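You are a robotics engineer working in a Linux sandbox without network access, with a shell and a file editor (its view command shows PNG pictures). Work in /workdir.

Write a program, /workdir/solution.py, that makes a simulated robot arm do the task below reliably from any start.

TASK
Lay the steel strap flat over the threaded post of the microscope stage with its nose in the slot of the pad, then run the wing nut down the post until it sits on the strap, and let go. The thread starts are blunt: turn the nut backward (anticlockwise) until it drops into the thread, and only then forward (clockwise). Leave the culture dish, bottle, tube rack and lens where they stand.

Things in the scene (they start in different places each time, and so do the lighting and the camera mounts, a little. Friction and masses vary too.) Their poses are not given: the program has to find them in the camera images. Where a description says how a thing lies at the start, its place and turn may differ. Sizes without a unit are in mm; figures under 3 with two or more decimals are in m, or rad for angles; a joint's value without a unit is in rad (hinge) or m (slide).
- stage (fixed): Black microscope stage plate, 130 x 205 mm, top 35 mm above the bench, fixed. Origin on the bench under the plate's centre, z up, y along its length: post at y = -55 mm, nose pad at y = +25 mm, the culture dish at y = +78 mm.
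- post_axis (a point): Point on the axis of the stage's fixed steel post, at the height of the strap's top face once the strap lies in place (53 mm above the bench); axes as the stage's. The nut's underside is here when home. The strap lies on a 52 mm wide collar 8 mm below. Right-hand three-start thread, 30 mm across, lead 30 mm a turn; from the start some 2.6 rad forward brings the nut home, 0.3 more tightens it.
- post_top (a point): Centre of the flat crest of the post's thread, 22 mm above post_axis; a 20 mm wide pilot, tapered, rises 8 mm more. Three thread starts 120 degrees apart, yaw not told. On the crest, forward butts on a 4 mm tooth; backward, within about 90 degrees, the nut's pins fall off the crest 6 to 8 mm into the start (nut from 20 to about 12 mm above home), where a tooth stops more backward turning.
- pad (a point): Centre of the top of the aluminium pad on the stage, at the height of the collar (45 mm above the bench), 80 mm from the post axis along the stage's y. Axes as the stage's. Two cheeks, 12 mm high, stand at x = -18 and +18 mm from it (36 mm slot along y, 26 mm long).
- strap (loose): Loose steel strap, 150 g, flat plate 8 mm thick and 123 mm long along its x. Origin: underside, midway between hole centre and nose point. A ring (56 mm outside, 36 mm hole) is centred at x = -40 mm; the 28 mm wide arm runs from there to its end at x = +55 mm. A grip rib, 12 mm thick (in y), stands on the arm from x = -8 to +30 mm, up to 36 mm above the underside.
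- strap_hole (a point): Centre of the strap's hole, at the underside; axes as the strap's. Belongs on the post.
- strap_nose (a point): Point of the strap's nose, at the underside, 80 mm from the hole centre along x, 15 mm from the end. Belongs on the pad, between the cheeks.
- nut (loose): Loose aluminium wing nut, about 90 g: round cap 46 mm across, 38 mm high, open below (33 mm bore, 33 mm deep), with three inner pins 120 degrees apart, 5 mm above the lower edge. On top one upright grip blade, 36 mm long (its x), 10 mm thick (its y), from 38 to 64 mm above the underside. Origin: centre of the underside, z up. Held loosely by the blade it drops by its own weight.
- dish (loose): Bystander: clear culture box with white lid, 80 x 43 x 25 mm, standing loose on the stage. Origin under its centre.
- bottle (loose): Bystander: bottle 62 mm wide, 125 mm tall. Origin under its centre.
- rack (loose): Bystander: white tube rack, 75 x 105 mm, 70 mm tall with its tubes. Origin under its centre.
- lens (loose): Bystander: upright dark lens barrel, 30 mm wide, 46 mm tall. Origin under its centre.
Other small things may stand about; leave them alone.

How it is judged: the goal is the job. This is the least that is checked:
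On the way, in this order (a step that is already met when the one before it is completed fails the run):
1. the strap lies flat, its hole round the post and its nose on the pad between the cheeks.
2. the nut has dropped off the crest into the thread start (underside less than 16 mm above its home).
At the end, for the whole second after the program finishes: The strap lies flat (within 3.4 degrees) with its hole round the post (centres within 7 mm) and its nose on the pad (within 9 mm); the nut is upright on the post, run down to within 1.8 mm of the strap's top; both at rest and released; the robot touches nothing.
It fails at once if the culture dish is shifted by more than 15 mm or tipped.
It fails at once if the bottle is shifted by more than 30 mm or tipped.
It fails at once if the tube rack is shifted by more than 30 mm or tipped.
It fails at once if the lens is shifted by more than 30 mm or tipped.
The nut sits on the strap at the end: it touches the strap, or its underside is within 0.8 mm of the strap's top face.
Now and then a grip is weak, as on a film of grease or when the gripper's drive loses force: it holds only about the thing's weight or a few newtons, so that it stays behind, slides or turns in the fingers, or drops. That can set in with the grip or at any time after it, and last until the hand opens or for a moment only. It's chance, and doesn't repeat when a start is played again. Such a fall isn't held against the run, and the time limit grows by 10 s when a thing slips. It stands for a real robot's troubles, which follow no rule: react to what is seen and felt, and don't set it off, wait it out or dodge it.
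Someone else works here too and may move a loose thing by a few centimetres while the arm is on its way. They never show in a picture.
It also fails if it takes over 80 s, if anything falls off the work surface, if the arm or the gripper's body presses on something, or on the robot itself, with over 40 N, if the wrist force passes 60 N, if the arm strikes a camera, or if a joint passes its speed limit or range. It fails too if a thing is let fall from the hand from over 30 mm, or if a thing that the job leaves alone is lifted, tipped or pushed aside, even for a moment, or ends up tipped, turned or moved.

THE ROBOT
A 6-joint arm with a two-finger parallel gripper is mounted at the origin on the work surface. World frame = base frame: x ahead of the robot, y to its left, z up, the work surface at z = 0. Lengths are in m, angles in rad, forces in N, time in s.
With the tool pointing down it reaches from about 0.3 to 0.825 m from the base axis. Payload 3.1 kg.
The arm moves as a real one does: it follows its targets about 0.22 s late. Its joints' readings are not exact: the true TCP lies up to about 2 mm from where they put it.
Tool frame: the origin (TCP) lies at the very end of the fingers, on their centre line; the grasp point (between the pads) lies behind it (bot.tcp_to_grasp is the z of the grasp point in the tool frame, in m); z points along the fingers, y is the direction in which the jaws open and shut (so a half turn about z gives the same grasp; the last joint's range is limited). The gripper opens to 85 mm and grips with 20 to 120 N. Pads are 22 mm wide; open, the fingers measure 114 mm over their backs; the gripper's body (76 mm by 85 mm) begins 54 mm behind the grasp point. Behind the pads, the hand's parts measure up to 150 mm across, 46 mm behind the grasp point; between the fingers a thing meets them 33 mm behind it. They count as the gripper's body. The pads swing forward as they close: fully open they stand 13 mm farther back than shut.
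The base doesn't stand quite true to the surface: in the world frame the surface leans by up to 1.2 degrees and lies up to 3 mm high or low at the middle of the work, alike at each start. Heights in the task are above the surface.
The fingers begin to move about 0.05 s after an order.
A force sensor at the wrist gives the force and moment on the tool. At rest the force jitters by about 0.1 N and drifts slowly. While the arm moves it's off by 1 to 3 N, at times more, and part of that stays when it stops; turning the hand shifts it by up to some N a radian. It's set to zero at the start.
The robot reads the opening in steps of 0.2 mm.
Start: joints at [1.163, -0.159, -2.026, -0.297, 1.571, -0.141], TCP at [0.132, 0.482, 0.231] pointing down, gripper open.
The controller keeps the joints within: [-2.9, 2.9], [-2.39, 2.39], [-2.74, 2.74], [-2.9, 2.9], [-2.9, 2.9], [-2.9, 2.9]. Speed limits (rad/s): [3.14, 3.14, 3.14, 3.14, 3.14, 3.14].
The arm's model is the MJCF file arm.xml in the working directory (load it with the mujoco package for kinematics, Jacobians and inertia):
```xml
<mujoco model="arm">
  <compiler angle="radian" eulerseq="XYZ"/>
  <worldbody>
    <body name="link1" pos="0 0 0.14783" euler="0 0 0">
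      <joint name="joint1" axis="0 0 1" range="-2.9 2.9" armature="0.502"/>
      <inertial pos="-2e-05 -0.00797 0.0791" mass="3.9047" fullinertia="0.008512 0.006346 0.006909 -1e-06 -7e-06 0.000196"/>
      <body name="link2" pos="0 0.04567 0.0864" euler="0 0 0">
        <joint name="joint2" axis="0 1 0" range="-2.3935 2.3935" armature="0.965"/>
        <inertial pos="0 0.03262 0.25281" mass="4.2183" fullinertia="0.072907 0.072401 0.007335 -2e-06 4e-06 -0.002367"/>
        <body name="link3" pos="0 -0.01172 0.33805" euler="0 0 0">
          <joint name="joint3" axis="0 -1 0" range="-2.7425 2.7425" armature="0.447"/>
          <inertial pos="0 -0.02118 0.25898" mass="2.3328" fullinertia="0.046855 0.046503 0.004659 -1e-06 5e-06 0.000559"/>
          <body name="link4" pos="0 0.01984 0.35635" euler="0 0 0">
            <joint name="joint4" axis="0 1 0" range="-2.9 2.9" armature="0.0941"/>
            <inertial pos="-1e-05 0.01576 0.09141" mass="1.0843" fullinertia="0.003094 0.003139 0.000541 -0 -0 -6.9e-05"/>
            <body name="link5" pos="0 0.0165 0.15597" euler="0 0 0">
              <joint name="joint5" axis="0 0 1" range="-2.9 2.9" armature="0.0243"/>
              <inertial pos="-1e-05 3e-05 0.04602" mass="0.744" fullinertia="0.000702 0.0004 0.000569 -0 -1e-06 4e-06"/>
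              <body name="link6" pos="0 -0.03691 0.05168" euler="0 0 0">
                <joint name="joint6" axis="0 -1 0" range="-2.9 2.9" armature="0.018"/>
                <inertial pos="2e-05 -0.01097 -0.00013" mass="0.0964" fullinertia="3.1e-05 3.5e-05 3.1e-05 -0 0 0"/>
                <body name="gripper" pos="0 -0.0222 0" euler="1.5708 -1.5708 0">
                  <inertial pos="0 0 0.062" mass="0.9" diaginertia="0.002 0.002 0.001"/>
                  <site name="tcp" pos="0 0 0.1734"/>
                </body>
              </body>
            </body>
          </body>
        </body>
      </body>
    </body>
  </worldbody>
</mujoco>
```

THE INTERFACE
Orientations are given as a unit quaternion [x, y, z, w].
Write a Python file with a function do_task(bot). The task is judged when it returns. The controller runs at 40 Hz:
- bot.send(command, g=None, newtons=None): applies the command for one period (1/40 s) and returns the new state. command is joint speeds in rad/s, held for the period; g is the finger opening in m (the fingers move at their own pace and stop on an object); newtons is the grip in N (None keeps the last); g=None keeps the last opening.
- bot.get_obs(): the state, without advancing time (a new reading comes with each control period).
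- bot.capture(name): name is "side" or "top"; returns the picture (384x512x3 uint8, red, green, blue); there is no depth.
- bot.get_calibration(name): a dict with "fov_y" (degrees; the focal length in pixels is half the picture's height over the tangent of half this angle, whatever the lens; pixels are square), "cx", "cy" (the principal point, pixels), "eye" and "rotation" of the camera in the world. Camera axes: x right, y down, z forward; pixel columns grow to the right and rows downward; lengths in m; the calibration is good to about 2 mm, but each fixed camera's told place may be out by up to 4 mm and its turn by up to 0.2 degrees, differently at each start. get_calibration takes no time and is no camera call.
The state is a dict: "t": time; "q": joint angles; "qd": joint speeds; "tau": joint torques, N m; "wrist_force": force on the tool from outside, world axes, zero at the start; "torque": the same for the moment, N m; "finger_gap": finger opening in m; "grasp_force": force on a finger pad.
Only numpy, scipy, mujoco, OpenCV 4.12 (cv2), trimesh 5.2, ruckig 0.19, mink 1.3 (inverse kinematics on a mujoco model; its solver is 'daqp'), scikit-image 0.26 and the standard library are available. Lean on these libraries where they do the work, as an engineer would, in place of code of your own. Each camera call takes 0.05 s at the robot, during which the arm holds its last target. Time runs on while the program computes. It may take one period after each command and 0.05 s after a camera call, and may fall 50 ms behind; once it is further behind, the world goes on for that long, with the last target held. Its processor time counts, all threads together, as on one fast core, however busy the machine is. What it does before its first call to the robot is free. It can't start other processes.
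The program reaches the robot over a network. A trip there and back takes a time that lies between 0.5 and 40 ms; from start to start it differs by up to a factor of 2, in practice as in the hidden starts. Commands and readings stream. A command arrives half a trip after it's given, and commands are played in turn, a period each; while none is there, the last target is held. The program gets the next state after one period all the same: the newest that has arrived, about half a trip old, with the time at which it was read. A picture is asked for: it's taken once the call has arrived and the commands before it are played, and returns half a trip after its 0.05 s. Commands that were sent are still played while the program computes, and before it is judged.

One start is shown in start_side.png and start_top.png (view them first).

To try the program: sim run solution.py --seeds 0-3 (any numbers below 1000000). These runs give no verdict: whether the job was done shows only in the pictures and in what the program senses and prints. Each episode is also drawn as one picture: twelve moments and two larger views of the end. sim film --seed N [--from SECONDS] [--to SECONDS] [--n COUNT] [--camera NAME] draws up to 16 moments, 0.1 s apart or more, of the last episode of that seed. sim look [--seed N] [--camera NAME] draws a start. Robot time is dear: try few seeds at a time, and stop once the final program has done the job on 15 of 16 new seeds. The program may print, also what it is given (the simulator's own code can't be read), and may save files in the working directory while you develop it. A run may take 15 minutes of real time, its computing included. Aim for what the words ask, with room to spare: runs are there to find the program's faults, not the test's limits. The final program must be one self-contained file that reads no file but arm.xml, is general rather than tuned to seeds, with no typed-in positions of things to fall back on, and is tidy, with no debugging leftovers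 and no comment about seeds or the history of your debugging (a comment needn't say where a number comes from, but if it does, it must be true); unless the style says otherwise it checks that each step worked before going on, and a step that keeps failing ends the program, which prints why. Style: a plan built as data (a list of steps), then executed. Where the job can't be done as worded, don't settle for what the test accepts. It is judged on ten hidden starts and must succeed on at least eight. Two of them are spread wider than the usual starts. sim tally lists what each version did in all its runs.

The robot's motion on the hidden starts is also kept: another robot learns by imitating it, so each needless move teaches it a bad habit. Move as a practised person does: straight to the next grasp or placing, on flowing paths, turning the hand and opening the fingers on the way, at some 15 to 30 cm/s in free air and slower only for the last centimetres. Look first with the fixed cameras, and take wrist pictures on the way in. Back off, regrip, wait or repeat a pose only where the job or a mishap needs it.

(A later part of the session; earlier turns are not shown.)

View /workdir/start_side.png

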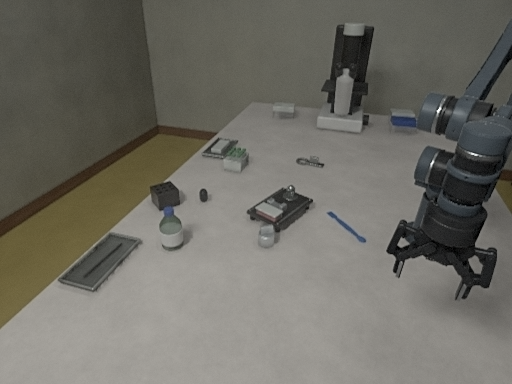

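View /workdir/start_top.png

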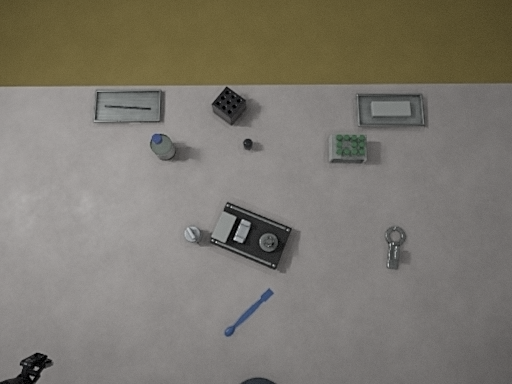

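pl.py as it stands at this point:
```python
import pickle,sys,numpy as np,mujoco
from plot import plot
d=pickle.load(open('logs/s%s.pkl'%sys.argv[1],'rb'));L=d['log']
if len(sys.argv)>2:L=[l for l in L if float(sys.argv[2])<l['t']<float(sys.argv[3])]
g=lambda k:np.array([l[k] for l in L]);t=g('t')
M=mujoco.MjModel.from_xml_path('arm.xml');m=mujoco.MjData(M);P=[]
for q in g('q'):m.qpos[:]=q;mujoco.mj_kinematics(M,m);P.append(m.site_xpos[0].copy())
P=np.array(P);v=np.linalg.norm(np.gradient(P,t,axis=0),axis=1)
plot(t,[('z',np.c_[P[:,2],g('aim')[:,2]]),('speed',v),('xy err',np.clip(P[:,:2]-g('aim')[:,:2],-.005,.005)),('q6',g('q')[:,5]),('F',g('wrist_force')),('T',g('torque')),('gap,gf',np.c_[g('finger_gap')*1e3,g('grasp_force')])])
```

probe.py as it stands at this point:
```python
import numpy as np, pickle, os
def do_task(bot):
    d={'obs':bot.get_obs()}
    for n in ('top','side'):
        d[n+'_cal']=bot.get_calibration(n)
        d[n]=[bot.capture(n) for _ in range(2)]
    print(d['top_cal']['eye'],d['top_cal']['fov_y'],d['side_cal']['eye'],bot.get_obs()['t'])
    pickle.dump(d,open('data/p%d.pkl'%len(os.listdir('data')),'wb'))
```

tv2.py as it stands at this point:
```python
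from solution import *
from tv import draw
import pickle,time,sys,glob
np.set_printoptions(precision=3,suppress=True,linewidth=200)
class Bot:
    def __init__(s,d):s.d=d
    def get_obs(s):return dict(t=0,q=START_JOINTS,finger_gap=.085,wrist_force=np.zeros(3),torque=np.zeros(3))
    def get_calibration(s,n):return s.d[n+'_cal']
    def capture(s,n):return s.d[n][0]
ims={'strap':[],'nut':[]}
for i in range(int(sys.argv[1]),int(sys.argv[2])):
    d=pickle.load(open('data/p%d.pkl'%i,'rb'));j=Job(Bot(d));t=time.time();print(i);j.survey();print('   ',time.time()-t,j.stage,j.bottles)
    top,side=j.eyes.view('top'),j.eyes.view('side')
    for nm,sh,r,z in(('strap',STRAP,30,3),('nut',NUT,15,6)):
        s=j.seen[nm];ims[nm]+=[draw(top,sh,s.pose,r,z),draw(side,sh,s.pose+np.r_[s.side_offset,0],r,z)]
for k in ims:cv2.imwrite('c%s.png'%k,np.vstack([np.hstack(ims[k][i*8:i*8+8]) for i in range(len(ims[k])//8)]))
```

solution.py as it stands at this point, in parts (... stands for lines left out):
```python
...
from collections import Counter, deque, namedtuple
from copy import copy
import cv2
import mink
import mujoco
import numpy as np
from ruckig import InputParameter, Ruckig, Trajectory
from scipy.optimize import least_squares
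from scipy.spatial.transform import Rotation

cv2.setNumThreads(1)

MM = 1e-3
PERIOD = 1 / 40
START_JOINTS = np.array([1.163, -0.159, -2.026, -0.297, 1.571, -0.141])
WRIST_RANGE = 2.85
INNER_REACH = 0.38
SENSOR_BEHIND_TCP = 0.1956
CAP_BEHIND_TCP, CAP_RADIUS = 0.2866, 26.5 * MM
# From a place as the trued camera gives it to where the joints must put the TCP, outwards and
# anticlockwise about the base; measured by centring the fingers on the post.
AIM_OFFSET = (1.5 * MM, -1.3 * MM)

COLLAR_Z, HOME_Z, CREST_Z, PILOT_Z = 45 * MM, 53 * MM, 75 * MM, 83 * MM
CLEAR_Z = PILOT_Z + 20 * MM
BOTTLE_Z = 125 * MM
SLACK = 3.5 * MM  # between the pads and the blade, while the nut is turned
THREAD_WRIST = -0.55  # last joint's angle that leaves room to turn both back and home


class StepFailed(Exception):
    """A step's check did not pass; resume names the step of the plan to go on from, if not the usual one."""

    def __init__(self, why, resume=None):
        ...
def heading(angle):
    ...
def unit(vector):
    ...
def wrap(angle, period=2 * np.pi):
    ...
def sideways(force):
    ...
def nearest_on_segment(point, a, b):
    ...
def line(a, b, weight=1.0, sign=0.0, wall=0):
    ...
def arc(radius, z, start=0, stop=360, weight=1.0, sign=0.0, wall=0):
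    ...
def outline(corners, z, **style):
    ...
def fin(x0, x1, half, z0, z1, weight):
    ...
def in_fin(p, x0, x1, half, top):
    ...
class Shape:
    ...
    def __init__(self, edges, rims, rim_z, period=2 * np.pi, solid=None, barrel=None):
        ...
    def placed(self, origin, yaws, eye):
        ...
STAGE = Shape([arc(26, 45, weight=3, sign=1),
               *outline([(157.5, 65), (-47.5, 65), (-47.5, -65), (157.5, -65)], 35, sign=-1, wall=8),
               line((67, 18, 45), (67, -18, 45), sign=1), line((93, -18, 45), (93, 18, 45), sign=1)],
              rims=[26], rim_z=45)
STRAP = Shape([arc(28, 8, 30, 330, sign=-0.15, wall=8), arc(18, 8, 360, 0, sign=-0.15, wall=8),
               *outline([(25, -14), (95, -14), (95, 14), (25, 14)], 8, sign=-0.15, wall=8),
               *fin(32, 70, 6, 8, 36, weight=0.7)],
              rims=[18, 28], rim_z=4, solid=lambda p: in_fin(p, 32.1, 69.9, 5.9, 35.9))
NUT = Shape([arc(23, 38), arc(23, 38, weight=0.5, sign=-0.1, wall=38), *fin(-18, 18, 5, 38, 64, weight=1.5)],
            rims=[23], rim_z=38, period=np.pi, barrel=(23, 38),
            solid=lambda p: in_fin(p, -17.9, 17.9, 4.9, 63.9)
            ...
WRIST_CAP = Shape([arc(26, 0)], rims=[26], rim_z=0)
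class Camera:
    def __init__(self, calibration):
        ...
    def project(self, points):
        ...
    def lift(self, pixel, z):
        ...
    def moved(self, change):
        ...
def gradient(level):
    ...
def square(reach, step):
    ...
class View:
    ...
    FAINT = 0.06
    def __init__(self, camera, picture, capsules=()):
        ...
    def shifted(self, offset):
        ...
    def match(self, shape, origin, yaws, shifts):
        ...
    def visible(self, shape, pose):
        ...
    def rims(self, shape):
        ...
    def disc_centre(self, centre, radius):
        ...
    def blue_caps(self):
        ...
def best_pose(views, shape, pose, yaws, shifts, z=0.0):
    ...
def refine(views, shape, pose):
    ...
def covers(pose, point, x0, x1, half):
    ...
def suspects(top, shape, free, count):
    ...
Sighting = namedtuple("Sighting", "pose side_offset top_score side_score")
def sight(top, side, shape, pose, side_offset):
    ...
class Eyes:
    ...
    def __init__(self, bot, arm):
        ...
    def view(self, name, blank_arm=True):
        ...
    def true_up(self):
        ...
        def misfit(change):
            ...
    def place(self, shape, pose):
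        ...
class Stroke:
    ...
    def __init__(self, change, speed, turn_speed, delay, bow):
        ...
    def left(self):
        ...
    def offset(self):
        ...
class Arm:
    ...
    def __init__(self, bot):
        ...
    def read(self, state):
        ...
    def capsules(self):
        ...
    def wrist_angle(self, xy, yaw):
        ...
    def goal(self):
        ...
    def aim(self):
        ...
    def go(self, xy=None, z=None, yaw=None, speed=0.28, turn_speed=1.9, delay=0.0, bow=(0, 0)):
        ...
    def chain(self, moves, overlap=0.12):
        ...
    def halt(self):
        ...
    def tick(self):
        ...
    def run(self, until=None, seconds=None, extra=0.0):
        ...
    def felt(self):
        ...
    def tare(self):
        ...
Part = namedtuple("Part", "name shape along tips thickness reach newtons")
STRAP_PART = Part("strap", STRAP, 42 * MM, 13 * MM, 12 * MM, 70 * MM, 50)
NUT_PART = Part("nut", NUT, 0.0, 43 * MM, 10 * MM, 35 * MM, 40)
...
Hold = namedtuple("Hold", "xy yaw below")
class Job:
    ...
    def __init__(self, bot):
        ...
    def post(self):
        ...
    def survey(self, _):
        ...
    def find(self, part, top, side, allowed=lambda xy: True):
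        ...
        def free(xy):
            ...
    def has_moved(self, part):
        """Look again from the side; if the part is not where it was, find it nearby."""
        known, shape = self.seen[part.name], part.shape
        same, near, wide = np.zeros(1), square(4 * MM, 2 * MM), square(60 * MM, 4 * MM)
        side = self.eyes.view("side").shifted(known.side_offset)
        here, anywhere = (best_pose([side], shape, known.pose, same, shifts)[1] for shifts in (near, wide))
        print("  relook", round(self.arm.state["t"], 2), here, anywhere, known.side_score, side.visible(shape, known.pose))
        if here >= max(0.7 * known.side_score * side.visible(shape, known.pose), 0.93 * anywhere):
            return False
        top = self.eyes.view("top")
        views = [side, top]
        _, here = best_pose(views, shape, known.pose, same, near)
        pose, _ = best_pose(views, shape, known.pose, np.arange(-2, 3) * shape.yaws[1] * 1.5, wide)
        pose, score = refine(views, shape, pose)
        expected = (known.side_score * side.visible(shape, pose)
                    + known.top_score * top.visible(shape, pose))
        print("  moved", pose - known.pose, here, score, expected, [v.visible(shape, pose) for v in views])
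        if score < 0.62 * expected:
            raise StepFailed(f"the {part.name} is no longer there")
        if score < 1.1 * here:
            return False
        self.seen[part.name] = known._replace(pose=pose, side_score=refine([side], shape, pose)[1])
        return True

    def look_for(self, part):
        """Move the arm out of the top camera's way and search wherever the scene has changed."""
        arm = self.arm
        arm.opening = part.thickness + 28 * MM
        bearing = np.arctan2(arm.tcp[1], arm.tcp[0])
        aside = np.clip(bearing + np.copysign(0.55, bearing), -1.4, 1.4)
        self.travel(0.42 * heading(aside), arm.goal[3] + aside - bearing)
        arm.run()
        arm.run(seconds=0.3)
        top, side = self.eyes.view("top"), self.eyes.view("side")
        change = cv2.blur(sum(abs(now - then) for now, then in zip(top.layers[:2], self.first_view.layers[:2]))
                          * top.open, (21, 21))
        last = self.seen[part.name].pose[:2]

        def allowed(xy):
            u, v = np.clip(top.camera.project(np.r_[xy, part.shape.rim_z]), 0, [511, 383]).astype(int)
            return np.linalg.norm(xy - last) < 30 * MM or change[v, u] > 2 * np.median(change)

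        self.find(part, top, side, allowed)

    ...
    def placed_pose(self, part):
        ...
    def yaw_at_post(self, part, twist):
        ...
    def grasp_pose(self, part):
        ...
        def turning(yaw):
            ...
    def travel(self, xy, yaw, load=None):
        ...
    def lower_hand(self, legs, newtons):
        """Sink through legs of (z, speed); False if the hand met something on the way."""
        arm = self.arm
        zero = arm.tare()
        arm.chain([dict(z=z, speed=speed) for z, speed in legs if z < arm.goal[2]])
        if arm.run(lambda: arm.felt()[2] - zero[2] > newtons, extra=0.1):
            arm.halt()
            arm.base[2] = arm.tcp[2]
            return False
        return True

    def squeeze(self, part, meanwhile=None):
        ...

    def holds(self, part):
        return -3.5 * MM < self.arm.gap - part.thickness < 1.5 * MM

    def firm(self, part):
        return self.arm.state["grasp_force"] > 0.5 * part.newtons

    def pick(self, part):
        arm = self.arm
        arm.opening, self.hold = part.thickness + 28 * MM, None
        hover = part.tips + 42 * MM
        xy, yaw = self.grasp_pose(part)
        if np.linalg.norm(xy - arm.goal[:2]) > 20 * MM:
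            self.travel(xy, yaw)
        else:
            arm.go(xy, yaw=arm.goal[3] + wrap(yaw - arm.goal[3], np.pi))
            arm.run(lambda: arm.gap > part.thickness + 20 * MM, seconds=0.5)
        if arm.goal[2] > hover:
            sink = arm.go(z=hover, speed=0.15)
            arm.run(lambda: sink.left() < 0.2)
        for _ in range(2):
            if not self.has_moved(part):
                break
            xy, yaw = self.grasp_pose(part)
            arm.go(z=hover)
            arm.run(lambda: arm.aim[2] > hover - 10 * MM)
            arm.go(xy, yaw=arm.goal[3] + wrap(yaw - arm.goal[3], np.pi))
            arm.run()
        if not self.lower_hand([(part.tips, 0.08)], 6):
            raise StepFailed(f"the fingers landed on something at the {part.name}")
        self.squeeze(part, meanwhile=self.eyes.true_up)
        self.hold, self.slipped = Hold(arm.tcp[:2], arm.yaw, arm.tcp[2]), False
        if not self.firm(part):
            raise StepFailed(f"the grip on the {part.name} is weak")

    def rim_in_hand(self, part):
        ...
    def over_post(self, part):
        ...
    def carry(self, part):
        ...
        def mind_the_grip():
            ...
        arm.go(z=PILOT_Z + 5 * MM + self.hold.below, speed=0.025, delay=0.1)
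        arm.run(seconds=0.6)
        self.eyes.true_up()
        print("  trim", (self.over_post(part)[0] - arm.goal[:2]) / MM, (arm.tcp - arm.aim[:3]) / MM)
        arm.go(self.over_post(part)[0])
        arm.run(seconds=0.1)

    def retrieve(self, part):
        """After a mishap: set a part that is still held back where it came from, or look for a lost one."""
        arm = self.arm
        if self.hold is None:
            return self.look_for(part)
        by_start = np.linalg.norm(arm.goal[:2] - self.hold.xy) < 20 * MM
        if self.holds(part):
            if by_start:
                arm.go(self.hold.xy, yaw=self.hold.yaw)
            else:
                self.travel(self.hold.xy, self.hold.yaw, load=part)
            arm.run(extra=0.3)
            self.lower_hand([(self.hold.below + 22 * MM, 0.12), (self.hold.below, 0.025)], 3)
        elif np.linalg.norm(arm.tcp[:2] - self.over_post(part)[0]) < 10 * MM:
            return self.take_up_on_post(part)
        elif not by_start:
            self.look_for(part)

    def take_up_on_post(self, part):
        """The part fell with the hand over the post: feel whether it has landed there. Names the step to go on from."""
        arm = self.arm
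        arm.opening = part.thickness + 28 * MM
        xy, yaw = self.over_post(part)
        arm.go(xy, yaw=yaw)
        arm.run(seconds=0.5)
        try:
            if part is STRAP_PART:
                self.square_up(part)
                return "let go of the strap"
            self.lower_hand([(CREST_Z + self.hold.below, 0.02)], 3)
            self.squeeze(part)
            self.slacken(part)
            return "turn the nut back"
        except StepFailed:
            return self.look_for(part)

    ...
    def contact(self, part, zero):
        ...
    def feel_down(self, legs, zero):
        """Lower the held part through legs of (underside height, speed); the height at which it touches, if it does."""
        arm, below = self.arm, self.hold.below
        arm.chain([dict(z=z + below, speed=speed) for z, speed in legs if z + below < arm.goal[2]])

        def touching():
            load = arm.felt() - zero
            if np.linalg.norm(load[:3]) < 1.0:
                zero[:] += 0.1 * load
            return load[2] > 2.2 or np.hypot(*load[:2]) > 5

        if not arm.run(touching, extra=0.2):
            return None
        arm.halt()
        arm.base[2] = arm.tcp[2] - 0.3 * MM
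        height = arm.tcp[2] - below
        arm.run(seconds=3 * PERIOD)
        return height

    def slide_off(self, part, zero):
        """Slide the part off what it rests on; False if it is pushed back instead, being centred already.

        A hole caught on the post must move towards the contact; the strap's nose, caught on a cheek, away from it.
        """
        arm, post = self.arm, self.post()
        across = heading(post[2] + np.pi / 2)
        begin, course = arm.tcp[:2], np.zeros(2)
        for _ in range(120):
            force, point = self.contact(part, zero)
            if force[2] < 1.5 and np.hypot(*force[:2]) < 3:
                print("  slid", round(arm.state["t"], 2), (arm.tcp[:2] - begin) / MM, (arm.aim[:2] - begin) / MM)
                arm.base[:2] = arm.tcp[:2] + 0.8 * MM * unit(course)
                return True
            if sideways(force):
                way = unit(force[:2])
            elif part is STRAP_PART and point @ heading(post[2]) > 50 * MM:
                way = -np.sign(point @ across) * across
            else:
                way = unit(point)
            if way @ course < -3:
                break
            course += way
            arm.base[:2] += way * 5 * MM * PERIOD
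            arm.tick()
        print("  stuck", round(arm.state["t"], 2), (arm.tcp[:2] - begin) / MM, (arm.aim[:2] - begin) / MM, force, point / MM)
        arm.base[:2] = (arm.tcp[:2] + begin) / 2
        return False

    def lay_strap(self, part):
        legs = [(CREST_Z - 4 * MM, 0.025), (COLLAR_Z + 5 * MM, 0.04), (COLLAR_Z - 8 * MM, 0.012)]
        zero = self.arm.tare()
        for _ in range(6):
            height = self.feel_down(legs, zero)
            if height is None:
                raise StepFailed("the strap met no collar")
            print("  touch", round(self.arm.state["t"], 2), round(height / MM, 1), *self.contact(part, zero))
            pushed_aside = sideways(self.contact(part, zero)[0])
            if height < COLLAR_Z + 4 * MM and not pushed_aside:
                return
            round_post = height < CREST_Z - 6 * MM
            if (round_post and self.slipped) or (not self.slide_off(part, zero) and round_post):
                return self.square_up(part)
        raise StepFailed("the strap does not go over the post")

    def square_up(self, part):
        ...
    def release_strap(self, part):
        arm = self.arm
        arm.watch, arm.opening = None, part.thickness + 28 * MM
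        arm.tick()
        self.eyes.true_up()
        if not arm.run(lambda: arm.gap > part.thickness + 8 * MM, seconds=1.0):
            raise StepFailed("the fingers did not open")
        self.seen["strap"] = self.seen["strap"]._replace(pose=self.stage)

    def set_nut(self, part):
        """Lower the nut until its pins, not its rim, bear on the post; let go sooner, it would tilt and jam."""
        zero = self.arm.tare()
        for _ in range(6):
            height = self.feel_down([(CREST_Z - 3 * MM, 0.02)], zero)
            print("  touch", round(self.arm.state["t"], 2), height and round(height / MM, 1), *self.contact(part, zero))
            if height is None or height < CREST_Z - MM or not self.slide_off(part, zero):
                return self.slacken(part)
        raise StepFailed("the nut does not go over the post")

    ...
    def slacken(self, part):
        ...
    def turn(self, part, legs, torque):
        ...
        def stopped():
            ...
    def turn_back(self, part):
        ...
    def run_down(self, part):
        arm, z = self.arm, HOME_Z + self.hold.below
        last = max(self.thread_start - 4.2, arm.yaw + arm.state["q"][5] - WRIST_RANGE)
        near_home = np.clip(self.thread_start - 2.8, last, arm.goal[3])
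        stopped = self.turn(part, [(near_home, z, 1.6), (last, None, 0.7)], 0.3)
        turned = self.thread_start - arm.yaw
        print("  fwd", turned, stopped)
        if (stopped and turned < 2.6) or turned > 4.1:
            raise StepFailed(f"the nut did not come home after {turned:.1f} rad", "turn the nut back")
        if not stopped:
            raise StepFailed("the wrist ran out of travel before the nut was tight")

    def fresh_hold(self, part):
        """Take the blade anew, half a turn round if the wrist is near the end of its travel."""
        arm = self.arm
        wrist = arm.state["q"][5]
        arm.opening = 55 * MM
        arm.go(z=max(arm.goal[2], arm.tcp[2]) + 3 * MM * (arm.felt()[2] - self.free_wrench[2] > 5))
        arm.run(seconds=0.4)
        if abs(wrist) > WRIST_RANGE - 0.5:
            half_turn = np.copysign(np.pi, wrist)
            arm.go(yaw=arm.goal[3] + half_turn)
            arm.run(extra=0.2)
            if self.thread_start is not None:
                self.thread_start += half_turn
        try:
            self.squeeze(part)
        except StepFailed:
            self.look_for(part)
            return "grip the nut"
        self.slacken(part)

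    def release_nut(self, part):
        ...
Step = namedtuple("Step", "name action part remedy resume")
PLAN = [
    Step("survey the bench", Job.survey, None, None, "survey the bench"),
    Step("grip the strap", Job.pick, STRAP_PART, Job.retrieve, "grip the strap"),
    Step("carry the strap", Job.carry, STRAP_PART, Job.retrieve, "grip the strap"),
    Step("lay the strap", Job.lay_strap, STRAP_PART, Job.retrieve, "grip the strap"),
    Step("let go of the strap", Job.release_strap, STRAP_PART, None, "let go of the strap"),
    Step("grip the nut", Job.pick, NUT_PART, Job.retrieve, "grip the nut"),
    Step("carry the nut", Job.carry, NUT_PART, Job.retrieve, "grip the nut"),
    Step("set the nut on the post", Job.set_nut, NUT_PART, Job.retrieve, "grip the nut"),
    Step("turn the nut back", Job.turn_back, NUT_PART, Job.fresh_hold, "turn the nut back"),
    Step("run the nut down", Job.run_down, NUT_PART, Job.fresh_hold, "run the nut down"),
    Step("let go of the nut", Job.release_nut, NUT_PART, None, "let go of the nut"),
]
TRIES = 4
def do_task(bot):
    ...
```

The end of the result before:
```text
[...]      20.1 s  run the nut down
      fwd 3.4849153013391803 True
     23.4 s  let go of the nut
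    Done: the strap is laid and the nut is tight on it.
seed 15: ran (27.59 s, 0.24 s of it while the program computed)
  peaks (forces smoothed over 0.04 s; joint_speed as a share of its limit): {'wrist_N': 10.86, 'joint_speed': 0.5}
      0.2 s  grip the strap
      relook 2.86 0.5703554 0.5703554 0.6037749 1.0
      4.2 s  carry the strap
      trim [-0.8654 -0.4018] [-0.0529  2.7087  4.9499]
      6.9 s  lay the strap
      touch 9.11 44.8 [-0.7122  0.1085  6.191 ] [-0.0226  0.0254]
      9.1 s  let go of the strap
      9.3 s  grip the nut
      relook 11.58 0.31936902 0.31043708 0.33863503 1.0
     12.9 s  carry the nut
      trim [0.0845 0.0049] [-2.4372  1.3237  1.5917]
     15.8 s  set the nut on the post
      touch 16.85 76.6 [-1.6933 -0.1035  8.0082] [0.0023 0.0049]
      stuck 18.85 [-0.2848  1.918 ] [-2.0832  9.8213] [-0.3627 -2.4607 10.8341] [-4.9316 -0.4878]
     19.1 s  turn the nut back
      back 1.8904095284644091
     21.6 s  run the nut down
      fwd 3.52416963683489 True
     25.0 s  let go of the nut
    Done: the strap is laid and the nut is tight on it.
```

```bash
cd /workdir; python pl.py 14 6.5 12.5
```

View /workdir/plot.png

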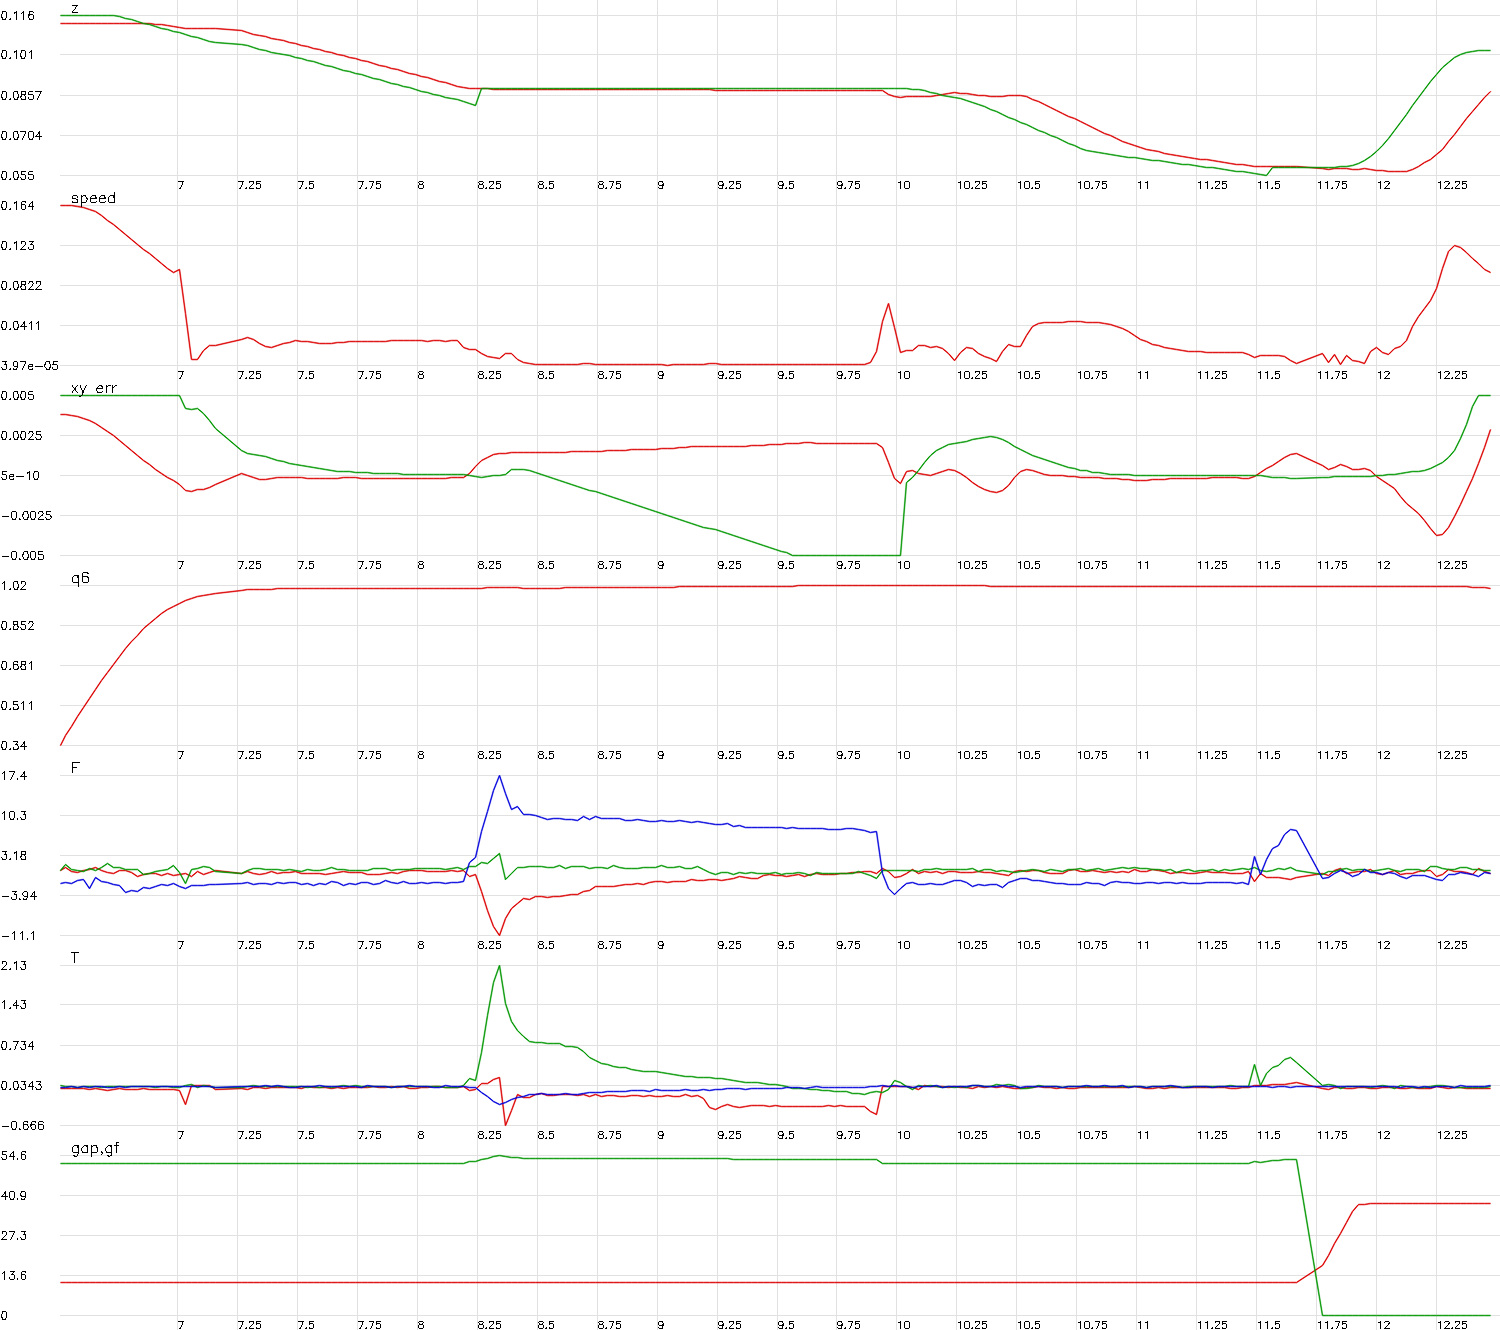

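```bash
cd /workdir; python - <<'E'
s=open('solution.py').read()
def rep(a,b,n=1):
    global s
    assert s.count(a)==n,(a,s.count(a)); s=s.replace(a,b)
def cut(a,b,new):
    global s
    i=s.index(a);j=s.index(b,i);s=s[:i]+new+s[j:]
rep("WRIST_RANGE = 2.85","WRIST_RANGE = 2.87");rep("THREAD_WRIST = -0.55","THREAD_WRIST = -0.72")
rep("arm.base[2] = arm.tcp[2] - 0.3 * MM","arm.base[2] = arm.tcp[2]")
rep("            arm.base[:2] += way * 5 * MM * PERIOD\n","            arm.base[:3] += np.r_[9 * way, 0.4 * np.clip(force[2] - 5, -3, 8)] * MM * PERIOD\n")
rep("            if way @ course < -3:\n","            on_pins = part is NUT_PART and np.hypot(*point) < 8 * MM and arm.tcp[2] - self.hold.below < CREST_Z + 2.5 * MM\n            if on_pins or way @ course < -3:\n")
rep("for _ in range(120):","for _ in range(100):")
cut("    def pick(self, part):","        if not self.lower_hand([(part.tips",'''    def approach(self, part):
        """Bring the open hand over the part's grip, checking on the way down that it still lies there."""
        arm, hover = self.arm, part.tips + 42 * MM
        xy, yaw = self.grasp_pose(part)
        if np.linalg.norm(xy - arm.goal[:2]) > 20 * MM:
            self.travel(xy, yaw)
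        else:
            arm.go(xy, yaw=arm.goal[3] + wrap(yaw - arm.goal[3], np.pi))
        sink = arm.go(z=hover, speed=0.15)
        arm.run(lambda: sink.left() < 0.2)
        for _ in range(2):
            if not self.has_moved(part):
                return
            xy, yaw = self.grasp_pose(part)
            arm.go(xy, yaw=arm.goal[3] + wrap(yaw - arm.goal[3], np.pi))
            arm.run()

    def pick(self, part):
        arm = self.arm
        set_back = self.hold is not None and self.holds(part)
        arm.opening, self.hold = part.thickness + 28 * MM, None
        if set_back:
            arm.run(lambda: arm.gap > part.thickness + 8 * MM, seconds=0.5)
        else:
            self.approach(part)
''')
rep('''        self.seen["strap"] = self.seen["strap"]._replace(pose=self.stage)\n''','''        self.seen["strap"], self.hold = self.seen["strap"]._replace(pose=self.stage), None\n''')
rep("        arm.opening = part.thickness + 28 * MM\n        bearing","        arm.opening, self.hold = part.thickness + 28 * MM, None\n        bearing")
open('solution.py','w').write(s)
E
cat > inj.txt <<'E'

_tick=Arm.tick;_over=Job.over_post;_ji=Job.__init__;_S={}
def _init(s,b):_ji(s,b);_S['j']=s
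Job.__init__=_init
def over(s,part):
    xy,yaw=_over(s,part);return xy+np.array(OFF.get(part.name,(0,0)))*MM,yaw
Job.over_post=over
def tick(s):
    j=_S['j']
    for k,(name,cond,n) in enumerate(FAULTS):
        part=STRAP_PART if name=='strap' else NUT_PART
        if k not in _S and j.hold is not None and s.grip==part.newtons and s.opening==0 and cond(s,j,part):_S[k]=n;print('INJECT',name,s.state['t'],s.tcp)
        if _S.get(k,0)>0:
            _S[k]-=1;o=s.opening;s.opening=part.thickness+.002;w=s.watch;s.watch=None
            _tick(s);s.opening=o;s.watch=w;return
    _tick(s)
Arm.tick=tick
lift=lambda s,j,p:s.aim[2]>j.hold.below+.003
mid=lambda s,j,p:np.linalg.norm(s.tcp[:2]-j.hold.xy)>.03
top=lambda s,j,p:np.linalg.norm(s.tcp[:2]-_over(j,p)[0])<.002 and s.tcp[2]-j.hold.below<.088
E
cat > inj.sh <<'E'
cat solution.py inj.txt > dev.py; echo "$2" >> dev.py; cat wrap.txt >> dev.py; s=$1
sim run dev.py --seeds $s > out/i$s.txt 2>&1; f=$(grep -o 'logs/[0-9]*.pkl' out/i$s.txt); [ -n "$f" ] && mv $f logs/si$s.pkl; grep -v -e LOG -e "^1 run" -e printed -e " cap " -e "s  survey" -e trim out/i$s.txt | cut -c1-190
E
bash inj.sh 11 "FAULTS=[];OFF=dict(strap=(5,6),nut=(-4,3))"
bash inj.sh 4 "FAULTS=[('strap',mid,10),('nut',lift,20)];OFF={}"
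bash inj.sh 15 "FAULTS=[('strap',top,10),('nut',top,10)];OFF={}"
```

```text
seed 11: ran (32.37 s, 0.24 s of it while the program computed)
  peaks (forces smoothed over 0.04 s; joint_speed as a share of its limit): {'wrist_N': 11.09, 'joint_speed': 0.61}
      find strap Sighting(pose=array([0.3635, 0.2105, 6.1081]), side_offset=array([0.0086, 0.0005]), top_score=np.float32(0.44836164), side_score=np.float32(0.380727))
      find nut Sighting(pose=array([ 0.476 , -0.4145,  1.0075]), side_offset=array([0.0128, 0.0002]), top_score=np.float32(0.38617513), side_score=np.float32(0.26167786))
      0.2 s  grip the strap
      relook 2.83 0.38305122 0.38305122 0.380727 1.0
      grip 0.010948000000000001 52.83429443836212 [0.4066 0.2042 0.0135]
      4.1 s  carry the strap
      6.4 s  lay the strap
      touch 7.31 77.9 [-1.3631  0.0253  9.7615] [-0.0175 -0.0001]
      stuck 8.01 [-6.1985  0.3168] [-7.8303 -0.3244] [ 0.5979 -0.1127  3.7642] [  5.2055 -13.0774]
      touch 8.11 77.5 [ 0.4108 -0.1755  3.136 ] [ 0.0086 -0.0048]
      stuck 8.83 [ 1.9284 -1.5753] [ 4.8261 -5.2835] [-0.2142 -0.6145  2.207 ] [21.3278 13.7764]
      touch 9.51 73.3 [-1.2258 -0.0741  9.7179] [-0.0145 -0.0163]
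      slid 9.86 [-3.3034 -0.4247] [-4.4231 -1.9744]
      touch 11.46 44.9 [-0.8299 -0.7389  5.477 ] [0.0455 0.0742]
     11.5 s  let go of the strap
     11.6 s  grip the nut
      relook 14.58 0.22366105 0.22250322 0.26167786 1.0
      grip 0.009044 43.20854187011719 [ 0.4816 -0.4164  0.0434]
     15.9 s  carry the nut
     19.2 s  set the nut on the post
      touch 20.12 79.7 [-1.315   0.3827  8.4867] [ 0.0083 -0.0154]
      slid 21.45 [ 1.4713 -3.6784] [ 4.9296 -4.2803]
      touch 22.05 79.4 [-1.7983 -0.1871  9.264 ] [-0.0145  0.0003]
      slid 22.4 [-3.0188  0.5111] [-6.0382  1.1578]
      touch 23.07 76.2 [3.3979 3.8981 0.9209] [-0.0045  0.0139]
      slid 23.75 [0.3376 0.6529] [4.4746 3.9648]
      touch 24.27 None [-0.0273 -0.1078  0.0052] [-0.0003  0.0137]
     24.5 s  turn the nut back
      back 1.2115741140113494
     26.2 s  run the nut down
      fwd 3.5885986939359 True
     29.8 s  let go of the nut
    Done: the strap is laid and the nut is tight on it.
seed 11 drawn, picture: /workdir/pics/film_45_11.png
seed 4: ran (35.29 s, 0.33 s of it while the program computed)
  peaks (forces smoothed over 0.04 s; joint_speed as a share of its limit): {'wrist_N': 15.38, 'joint_speed': 0.5}
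      find strap Sighting(pose=array([0.444 , 0.3345, 2.2593]), side_offset=array([0.0019, 0.0044]), top_score=np.float32(0.4605384), side_score=np.float32(0.4481367))
      find nut Sighting(pose=array([ 0.469 , -0.2745,  2.5722]), side_offset=array([0.0024, 0.0081]), top_score=np.float32(0.39551604), side_score=np.float32(0.2947202))
      0.2 s  grip the strap
      relook 2.56 0.40086508 0.40086508 0.4481367 0.9555399829586277
      grip 0.010948000000000001 54.35291290283203 [0.4195 0.367  0.0135]
      3.9 s  carry the strap
    INJECT strap 5.075 [0.4236 0.3368 0.1149]
    'carry the strap' failed: the strap slipped out of the fingers
      find strap Sighting(pose=array([0.4465, 0.2455, 1.9869]), side_offset=array([0.003, 0.008]), top_score=np.float32(0.4152478), side_score=np.float32(0.47202027))
      7.9 s  grip the strap
      relook 9.79 0.44899407 0.44899407 0.47202027 1.0
      grip 0.010948000000000001 52.944170236587524 [0.4327 0.2852 0.0135]
     11.1 s  carry the strap
    'carry the strap' failed: the grip on the strap gave way
     12.4 s  grip the strap
      grip 0.010948000000000001 52.14544594287872 [0.4326 0.285  0.0127]
     13.2 s  carry the strap
     16.2 s  lay the strap
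      touch 18.47 43.9 [-1.4926  0.0987  7.2333] [-0.0137  0.0218]
     18.5 s  let go of the strap
     18.6 s  grip the nut
      relook 20.57 0.28462914 0.28462914 0.2947202 1.0
      grip 0.009044 43.51084649562836 [ 0.4735 -0.2755  0.0433]
     21.9 s  carry the nut
    INJECT nut 22.0583 [ 0.4736 -0.2755  0.0433]
    'carry the nut' failed: the grip on the nut gave way
     22.6 s  grip the nut
      relook 23.23 0.27926457 0.27769718 0.2947202 1.0
      grip 0.009044 44.253212213516235 [ 0.4739 -0.2751  0.0432]
     24.5 s  carry the nut
     26.8 s  set the nut on the post
      touch 27.99 None [-0.0831  0.04   -0.0335] [ 0.0119 -0.0087]
     28.2 s  turn the nut back
      back 0.5978430034877409
     29.3 s  run the nut down
      fwd 3.5026537700250806 True
     32.7 s  let go of the nut
    Done: the strap is laid and the nut is tight on it.
seed 4 drawn, picture: /workdir/pics/film_46_4.png
seed 15: ran (26.79 s, 0.22 s of it while the program computed)
  peaks (forces smoothed over 0.04 s; joint_speed as a share of its limit): {'wrist_N': 20.91, 'joint_speed': 0.5}
      find strap Sighting(pose=array([0.531 , 0.322 , 3.3867]), side_offset=array([-0.002, -0.   ]), top_score=np.float32(0.47952953), side_score=np.float32(0.6037749))
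      find nut Sighting(pose=array([ 0.382 , -0.255 ,  0.8584]), side_offset=array([-0.0035,  0.0055]), top_score=np.float32(0.37721452), side_score=np.float32(0.33863503))
      0.2 s  grip the strap
      relook 2.83 0.56778497 0.56778497 0.6037749 1.0
      grip 0.010948000000000001 52.536447644233704 [0.4925 0.3111 0.0133]
      4.1 s  carry the strap
      6.9 s  lay the strap
    INJECT strap 7.2333 [0.467  0.0551 0.1013]
    'lay the strap' failed: the strap slipped out of the fingers
      grip 0.010948000000000001 55.91532111167908 [0.4671 0.0548 0.0586]
     10.1 s  let go of the strap
     10.3 s  grip the nut
      relook 12.61 0.319794 0.31181476 0.33863503 1.0
      grip 0.009044 44.16231036186218 [ 0.3795 -0.259   0.0434]
     13.9 s  carry the nut
     16.9 s  set the nut on the post
    INJECT nut 17.325 [0.4479 0.0207 0.1312]
      touch 17.82 79.4 [-6.783   0.6589 15.0588] [ 0.0015 -0.    ]
      stuck 18.23 [-0.3193 -0.0076] [ 0.3346 -2.0564] [-5.5519  0.6909 18.9941] [0.3226 0.907 ]
     18.4 s  turn the nut back
      back 1.7239392361011479
     20.8 s  run the nut down
      fwd 3.5309596023918557 True
     24.2 s  let go of the nut
    Done: the strap is laid and the nut is tight on it.
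seed 15 drawn, picture: /workdir/pics/film_47_15.png
```

```bash
cd /workdir; python - <<'E'
s=open('solution.py').read()
def rep(a,b,n=1):
    global s
    assert s.count(a)==n,(a,s.count(a)); s=s.replace(a,b)
def cut(a,b,new):
    global s
    i=s.index(a);j=s.index(b,i);s=s[:i]+new+s[j:]
rep("begin, course = arm.tcp[:2], np.zeros(2)","begin, course, opposed = arm.tcp[:2], np.zeros(2), 0")
cut("            on_pins = ","            arm.base[:3] += np.r_[9","""            opposed = opposed + 1 if way @ unit(course) < -0.4 else 0
            on_pins = (part is NUT_PART and force[2] > 4 and np.hypot(*point) < 8 * MM
                       and (self.slipped or arm.tcp[2] - self.hold.below < CREST_Z + 2.5 * MM))
            if on_pins or opposed > 4:
                break
            course = 0.93 * course + way
""")
rep("        arm.base[:2] = (arm.tcp[:2] + begin) / 2\n","        arm.base[:2] = arm.tcp[:2] - 0.5 * MM * unit(course)\n")
rep("""        for _ in range(6):
            height = self.feel_down([(CREST""","""        for attempt in range(6):
            height = self.feel_down([(CREST""")
rep("""            if height is None or height < CREST_Z - MM or not self.slide_off(part, zero):
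                return self.slacken(part)
""","""            if height is None or height < CREST_Z - MM:
                return self.slacken(part)
            centred = not self.slide_off(part, zero)
            if centred and (height < CREST_Z + 3 * MM or self.slipped or attempt > 1):
                return self.slacken(part)
""")
cut("    def retrieve(","    def take_up_on_post",'''    # Remedies; each may return the name of the step to go on from

    def retrieve(self, part):
        """Set a part that is still held back where it came from, or find one that is lost."""
        hand = self.arm.goal[:2]
        if self.hold is None:
            self.look_for(part)
        elif self.holds(part):
            self.set_back(part)
        elif np.linalg.norm(hand - self.over_post(part)[0]) < 15 * MM:
            return self.take_up_on_post(part)
        elif np.linalg.norm(hand - self.hold.xy) > 20 * MM:
            self.look_for(part)

    def set_back(self, part):
        arm, hold = self.arm, self.hold
        if np.linalg.norm(arm.goal[:2] - hold.xy) > 20 * MM:
            self.travel(hold.xy, hold.yaw, load=part)
        else:
            arm.go(hold.xy, yaw=hold.yaw)
        arm.run(extra=0.3)
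        self.lower_hand([(hold.below + 22 * MM, 0.12), (hold.below, 0.025)], 3)

''')
rep("feel whether it has landed there. Names the step to go on from.","feel whether it has landed there.")
rep("""        except StepFailed:
            return self.look_for(part)
""","""        except StepFailed:
            return self.set_back(part) if self.holds(part) else self.look_for(part)
""")
rep("""        expected = (known.side_score * side.visible(shape, pose)
                    + known.top_score * top.visible(shape, pose))
""","")
rep("""        if score < 0.62 * expected:
            raise StepFailed(f"the {part.name} is no longer there")
        if score < 1.1 * here:
            return False
""","""        if here >= 0.85 * expected(known.pose):
            return False
        if score < 0.62 * expected(pose):
            raise StepFailed(f"the {part.name} is no longer there")
        if score < 1.1 * here:
            return False
""")
rep("        views = [side, top]\n","""        views = [side, top]

        def expected(pose):
            return known.side_score * side.visible(shape, pose) + known.top_score * top.visible(shape, pose)

""")
rep("here, score, expected, [v","here, score, expected(pose), [v")
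rep("turned < 2.6","turned < 3.0")
open('solution.py','w').write(s)
E
cat > chk.txt <<'E'

_ji=Job.__init__;_S={}
def _init(s,b):_ji(s,b);_S['j']=s
Job.__init__=_init
_d0=do_task
def do_task(bot):
    _d0(bot);j=_S['j'];a=j.arm;p=j.post();a.opening=0;a.grip=20
    for name,d,top in(('blade top (117)',0,.117),('rib top at 60 (81)',.06,.081)):
        a.go(p[:2]+d*heading(p[2]),yaw=a.goal[3]+wrap(p[2]+np.pi/2-a.goal[3],np.pi)*(d>0));a.run(extra=.3);a.go(z=top+.006);a.run(extra=.5)
        ok=j.lower_hand([(top-.006,.006)],2);print('PROBE',name,not ok,a.tcp[2]/MM);a.go(z=.14);a.run()
E
cat solution.py chk.txt > dev.py; sim run dev.py --seeds 3,20 | grep -v -e cap -e find -e '  grip 0' | cut -c1-170
python - <<'E'
s=open('probe.py').read().replace('range(2)','range(1)');open('probe.py','w').write(s)
E
sim run probe.py --seeds 100-131 > /dev/null; ls data | wc -l; OMP_NUM_THREADS=1 python tv2.py 16 48 | grep find | sed 's/np.float32//g; s/array//g' | cut -c1-150
```

View /workdir/cnut.png

View /workdir/cstrap.png

```text
seed 3: ran (36.28 s, 0.35 s of it while the program computed)
  peaks (forces smoothed over 0.04 s; joint_speed as a share of its limit): {'wrist_N': 11.48, 'joint_speed': 0.5}; upsets: ['strap was moved 25 mm at 1.4 s']
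  printed:
      0.0 s  survey the bench
      0.2 s  grip the strap
      relook 2.54 0.104229406 0.40626287 0.46499193 1.0
      moved [-0.01245     0.02105    -0.05039638] 0.12545392 0.67003 0.6335345107919609 [np.float64(1.0), np.float64(0.43790495272097624)]
      relook 3.54 0.38788763 0.38788763 0.4714983 0.8644467180742682
      4.8 s  carry the strap
    'carry the strap' failed: the grip on the strap gave way
      6.0 s  grip the strap
      6.8 s  carry the strap
      trim [0.03521117 0.30045513] [-1.2753255   0.28133287  2.84218439]
      9.9 s  lay the strap
      touch 12.22 43.3 [-0.91288901  0.16942476  4.98886796] [-0.01850578  0.00121506]
     12.2 s  let go of the strap
     12.4 s  grip the nut
      relook 14.37 0.34421843 0.34421843 0.3420262 1.0
     15.7 s  carry the nut
      trim [-0.01086319  0.02892253] [ 0.43584605 -0.44021628  4.71388977]
     18.0 s  set the nut on the post
      touch 19.07 76.8 [-1.11905155  0.0823553   7.06170425] [-0.0047355   0.00344948]
      stuck 19.07 [0. 0.] [-1.41259843  0.24162507] [-1.11905155  0.0823553   7.06170425] [-4.73550043  3.44948337]
     19.3 s  turn the nut back
      back 2.0387285728605984
     22.0 s  run the nut down
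      fwd 3.553043980840725 True
     25.4 s  let go of the nut
    Done: the strap is laid and the nut is tight on it.
    PROBE blade top (117) True 116.37772197548138
    PROBE rib top at 60 (81) True 80.53418759833214
seed 20: ran (38.51 s, 0.35 s of it while the program computed)
  peaks (forces smoothed over 0.04 s; joint_speed as a share of its limit): {'wrist_N': 9.91, 'joint_speed': 0.53}; upsets: ['strap was moved 26 mm at 3.4 s']
  printed:
      0.0 s  survey the bench
      0.2 s  grip the strap
      relook 4.6 0.07098864 0.3749013 0.3945254 1.0
      moved [-0.0215      0.01495     0.03054326] 0.087486945 0.6550591 0.7058900850001057 [np.float64(1.0), np.float64(0.8081438307486369)]
      relook 5.59 0.36215833 0.3557554 0.39262563 1.0
      6.8 s  carry the strap
      trim [-0.52882393 -0.95754808] [-3.22456496  0.76520798  0.97171323]
      9.8 s  lay the strap
      touch 12.04 44.1 [-1.12748205  0.14463149  5.02088827] [-0.01127544  0.03828132]
     12.0 s  let go of the strap
     12.2 s  grip the nut
      relook 14.28 0.2656178 0.2656178 0.2933631 1.0
     15.6 s  carry the nut
      trim [-0.02559301 -0.02697874] [-1.19636716  0.5686529   2.82637494]
     18.3 s  set the nut on the post
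      touch 19.32 77.7 [-1.10425627  0.23535439  6.01498997] [-0.01812024  0.00244002]
      slid 19.92 [-4.09804241 -0.49747926] [-6.41076893  0.61082277]
      touch 20.14 75.3 [ 3.12247432 -2.90680334 -0.87840725] [0.01489634 0.02266825]
      slid 20.57 [ 0.0050478 -0.2382362] [ 3.10898702 -2.36230855]
      touch 20.77 74.9 [ 1.52423402 -0.64864105  2.47273902] [0.02833734 0.0194912 ]
      slid 20.87 [0.13395231 0.04681433] [ 1.00881981 -0.04556039]
      touch 21.34 None [ 1.71061248 -0.30712121  1.32314209] [ 0.03152921 -0.00555587]
     21.5 s  turn the nut back
      back 1.6499857572113514
     23.8 s  run the nut down
      fwd 3.463263144625295 True
     27.1 s  let go of the nut
    Done: the strap is laid and the nut is tight on it.
    PROBE blade top (117) True 115.67558710069086
    PROBE rib top at 60 (81) True 79.80448155568203
seed 3 drawn, picture: /workdir/pics/film_49_3.png
seed 20 drawn, picture: /workdir/pics/film_49_20.png
2 run
48
Traceback (most recent call last):
  File "/workdir/tv2.py", line 12, in <module>
    d=pickle.load(open('data/p%d.pkl'%i,'rb'));j=Job(Bot(d));t=time.time();print(i);j.survey();print('   ',time.time()-t,j.stage,j.bottles)
                                                                                    ~~~~~~~~^^
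TypeError: Job.survey() missing 1 required positional argument: '_'
```

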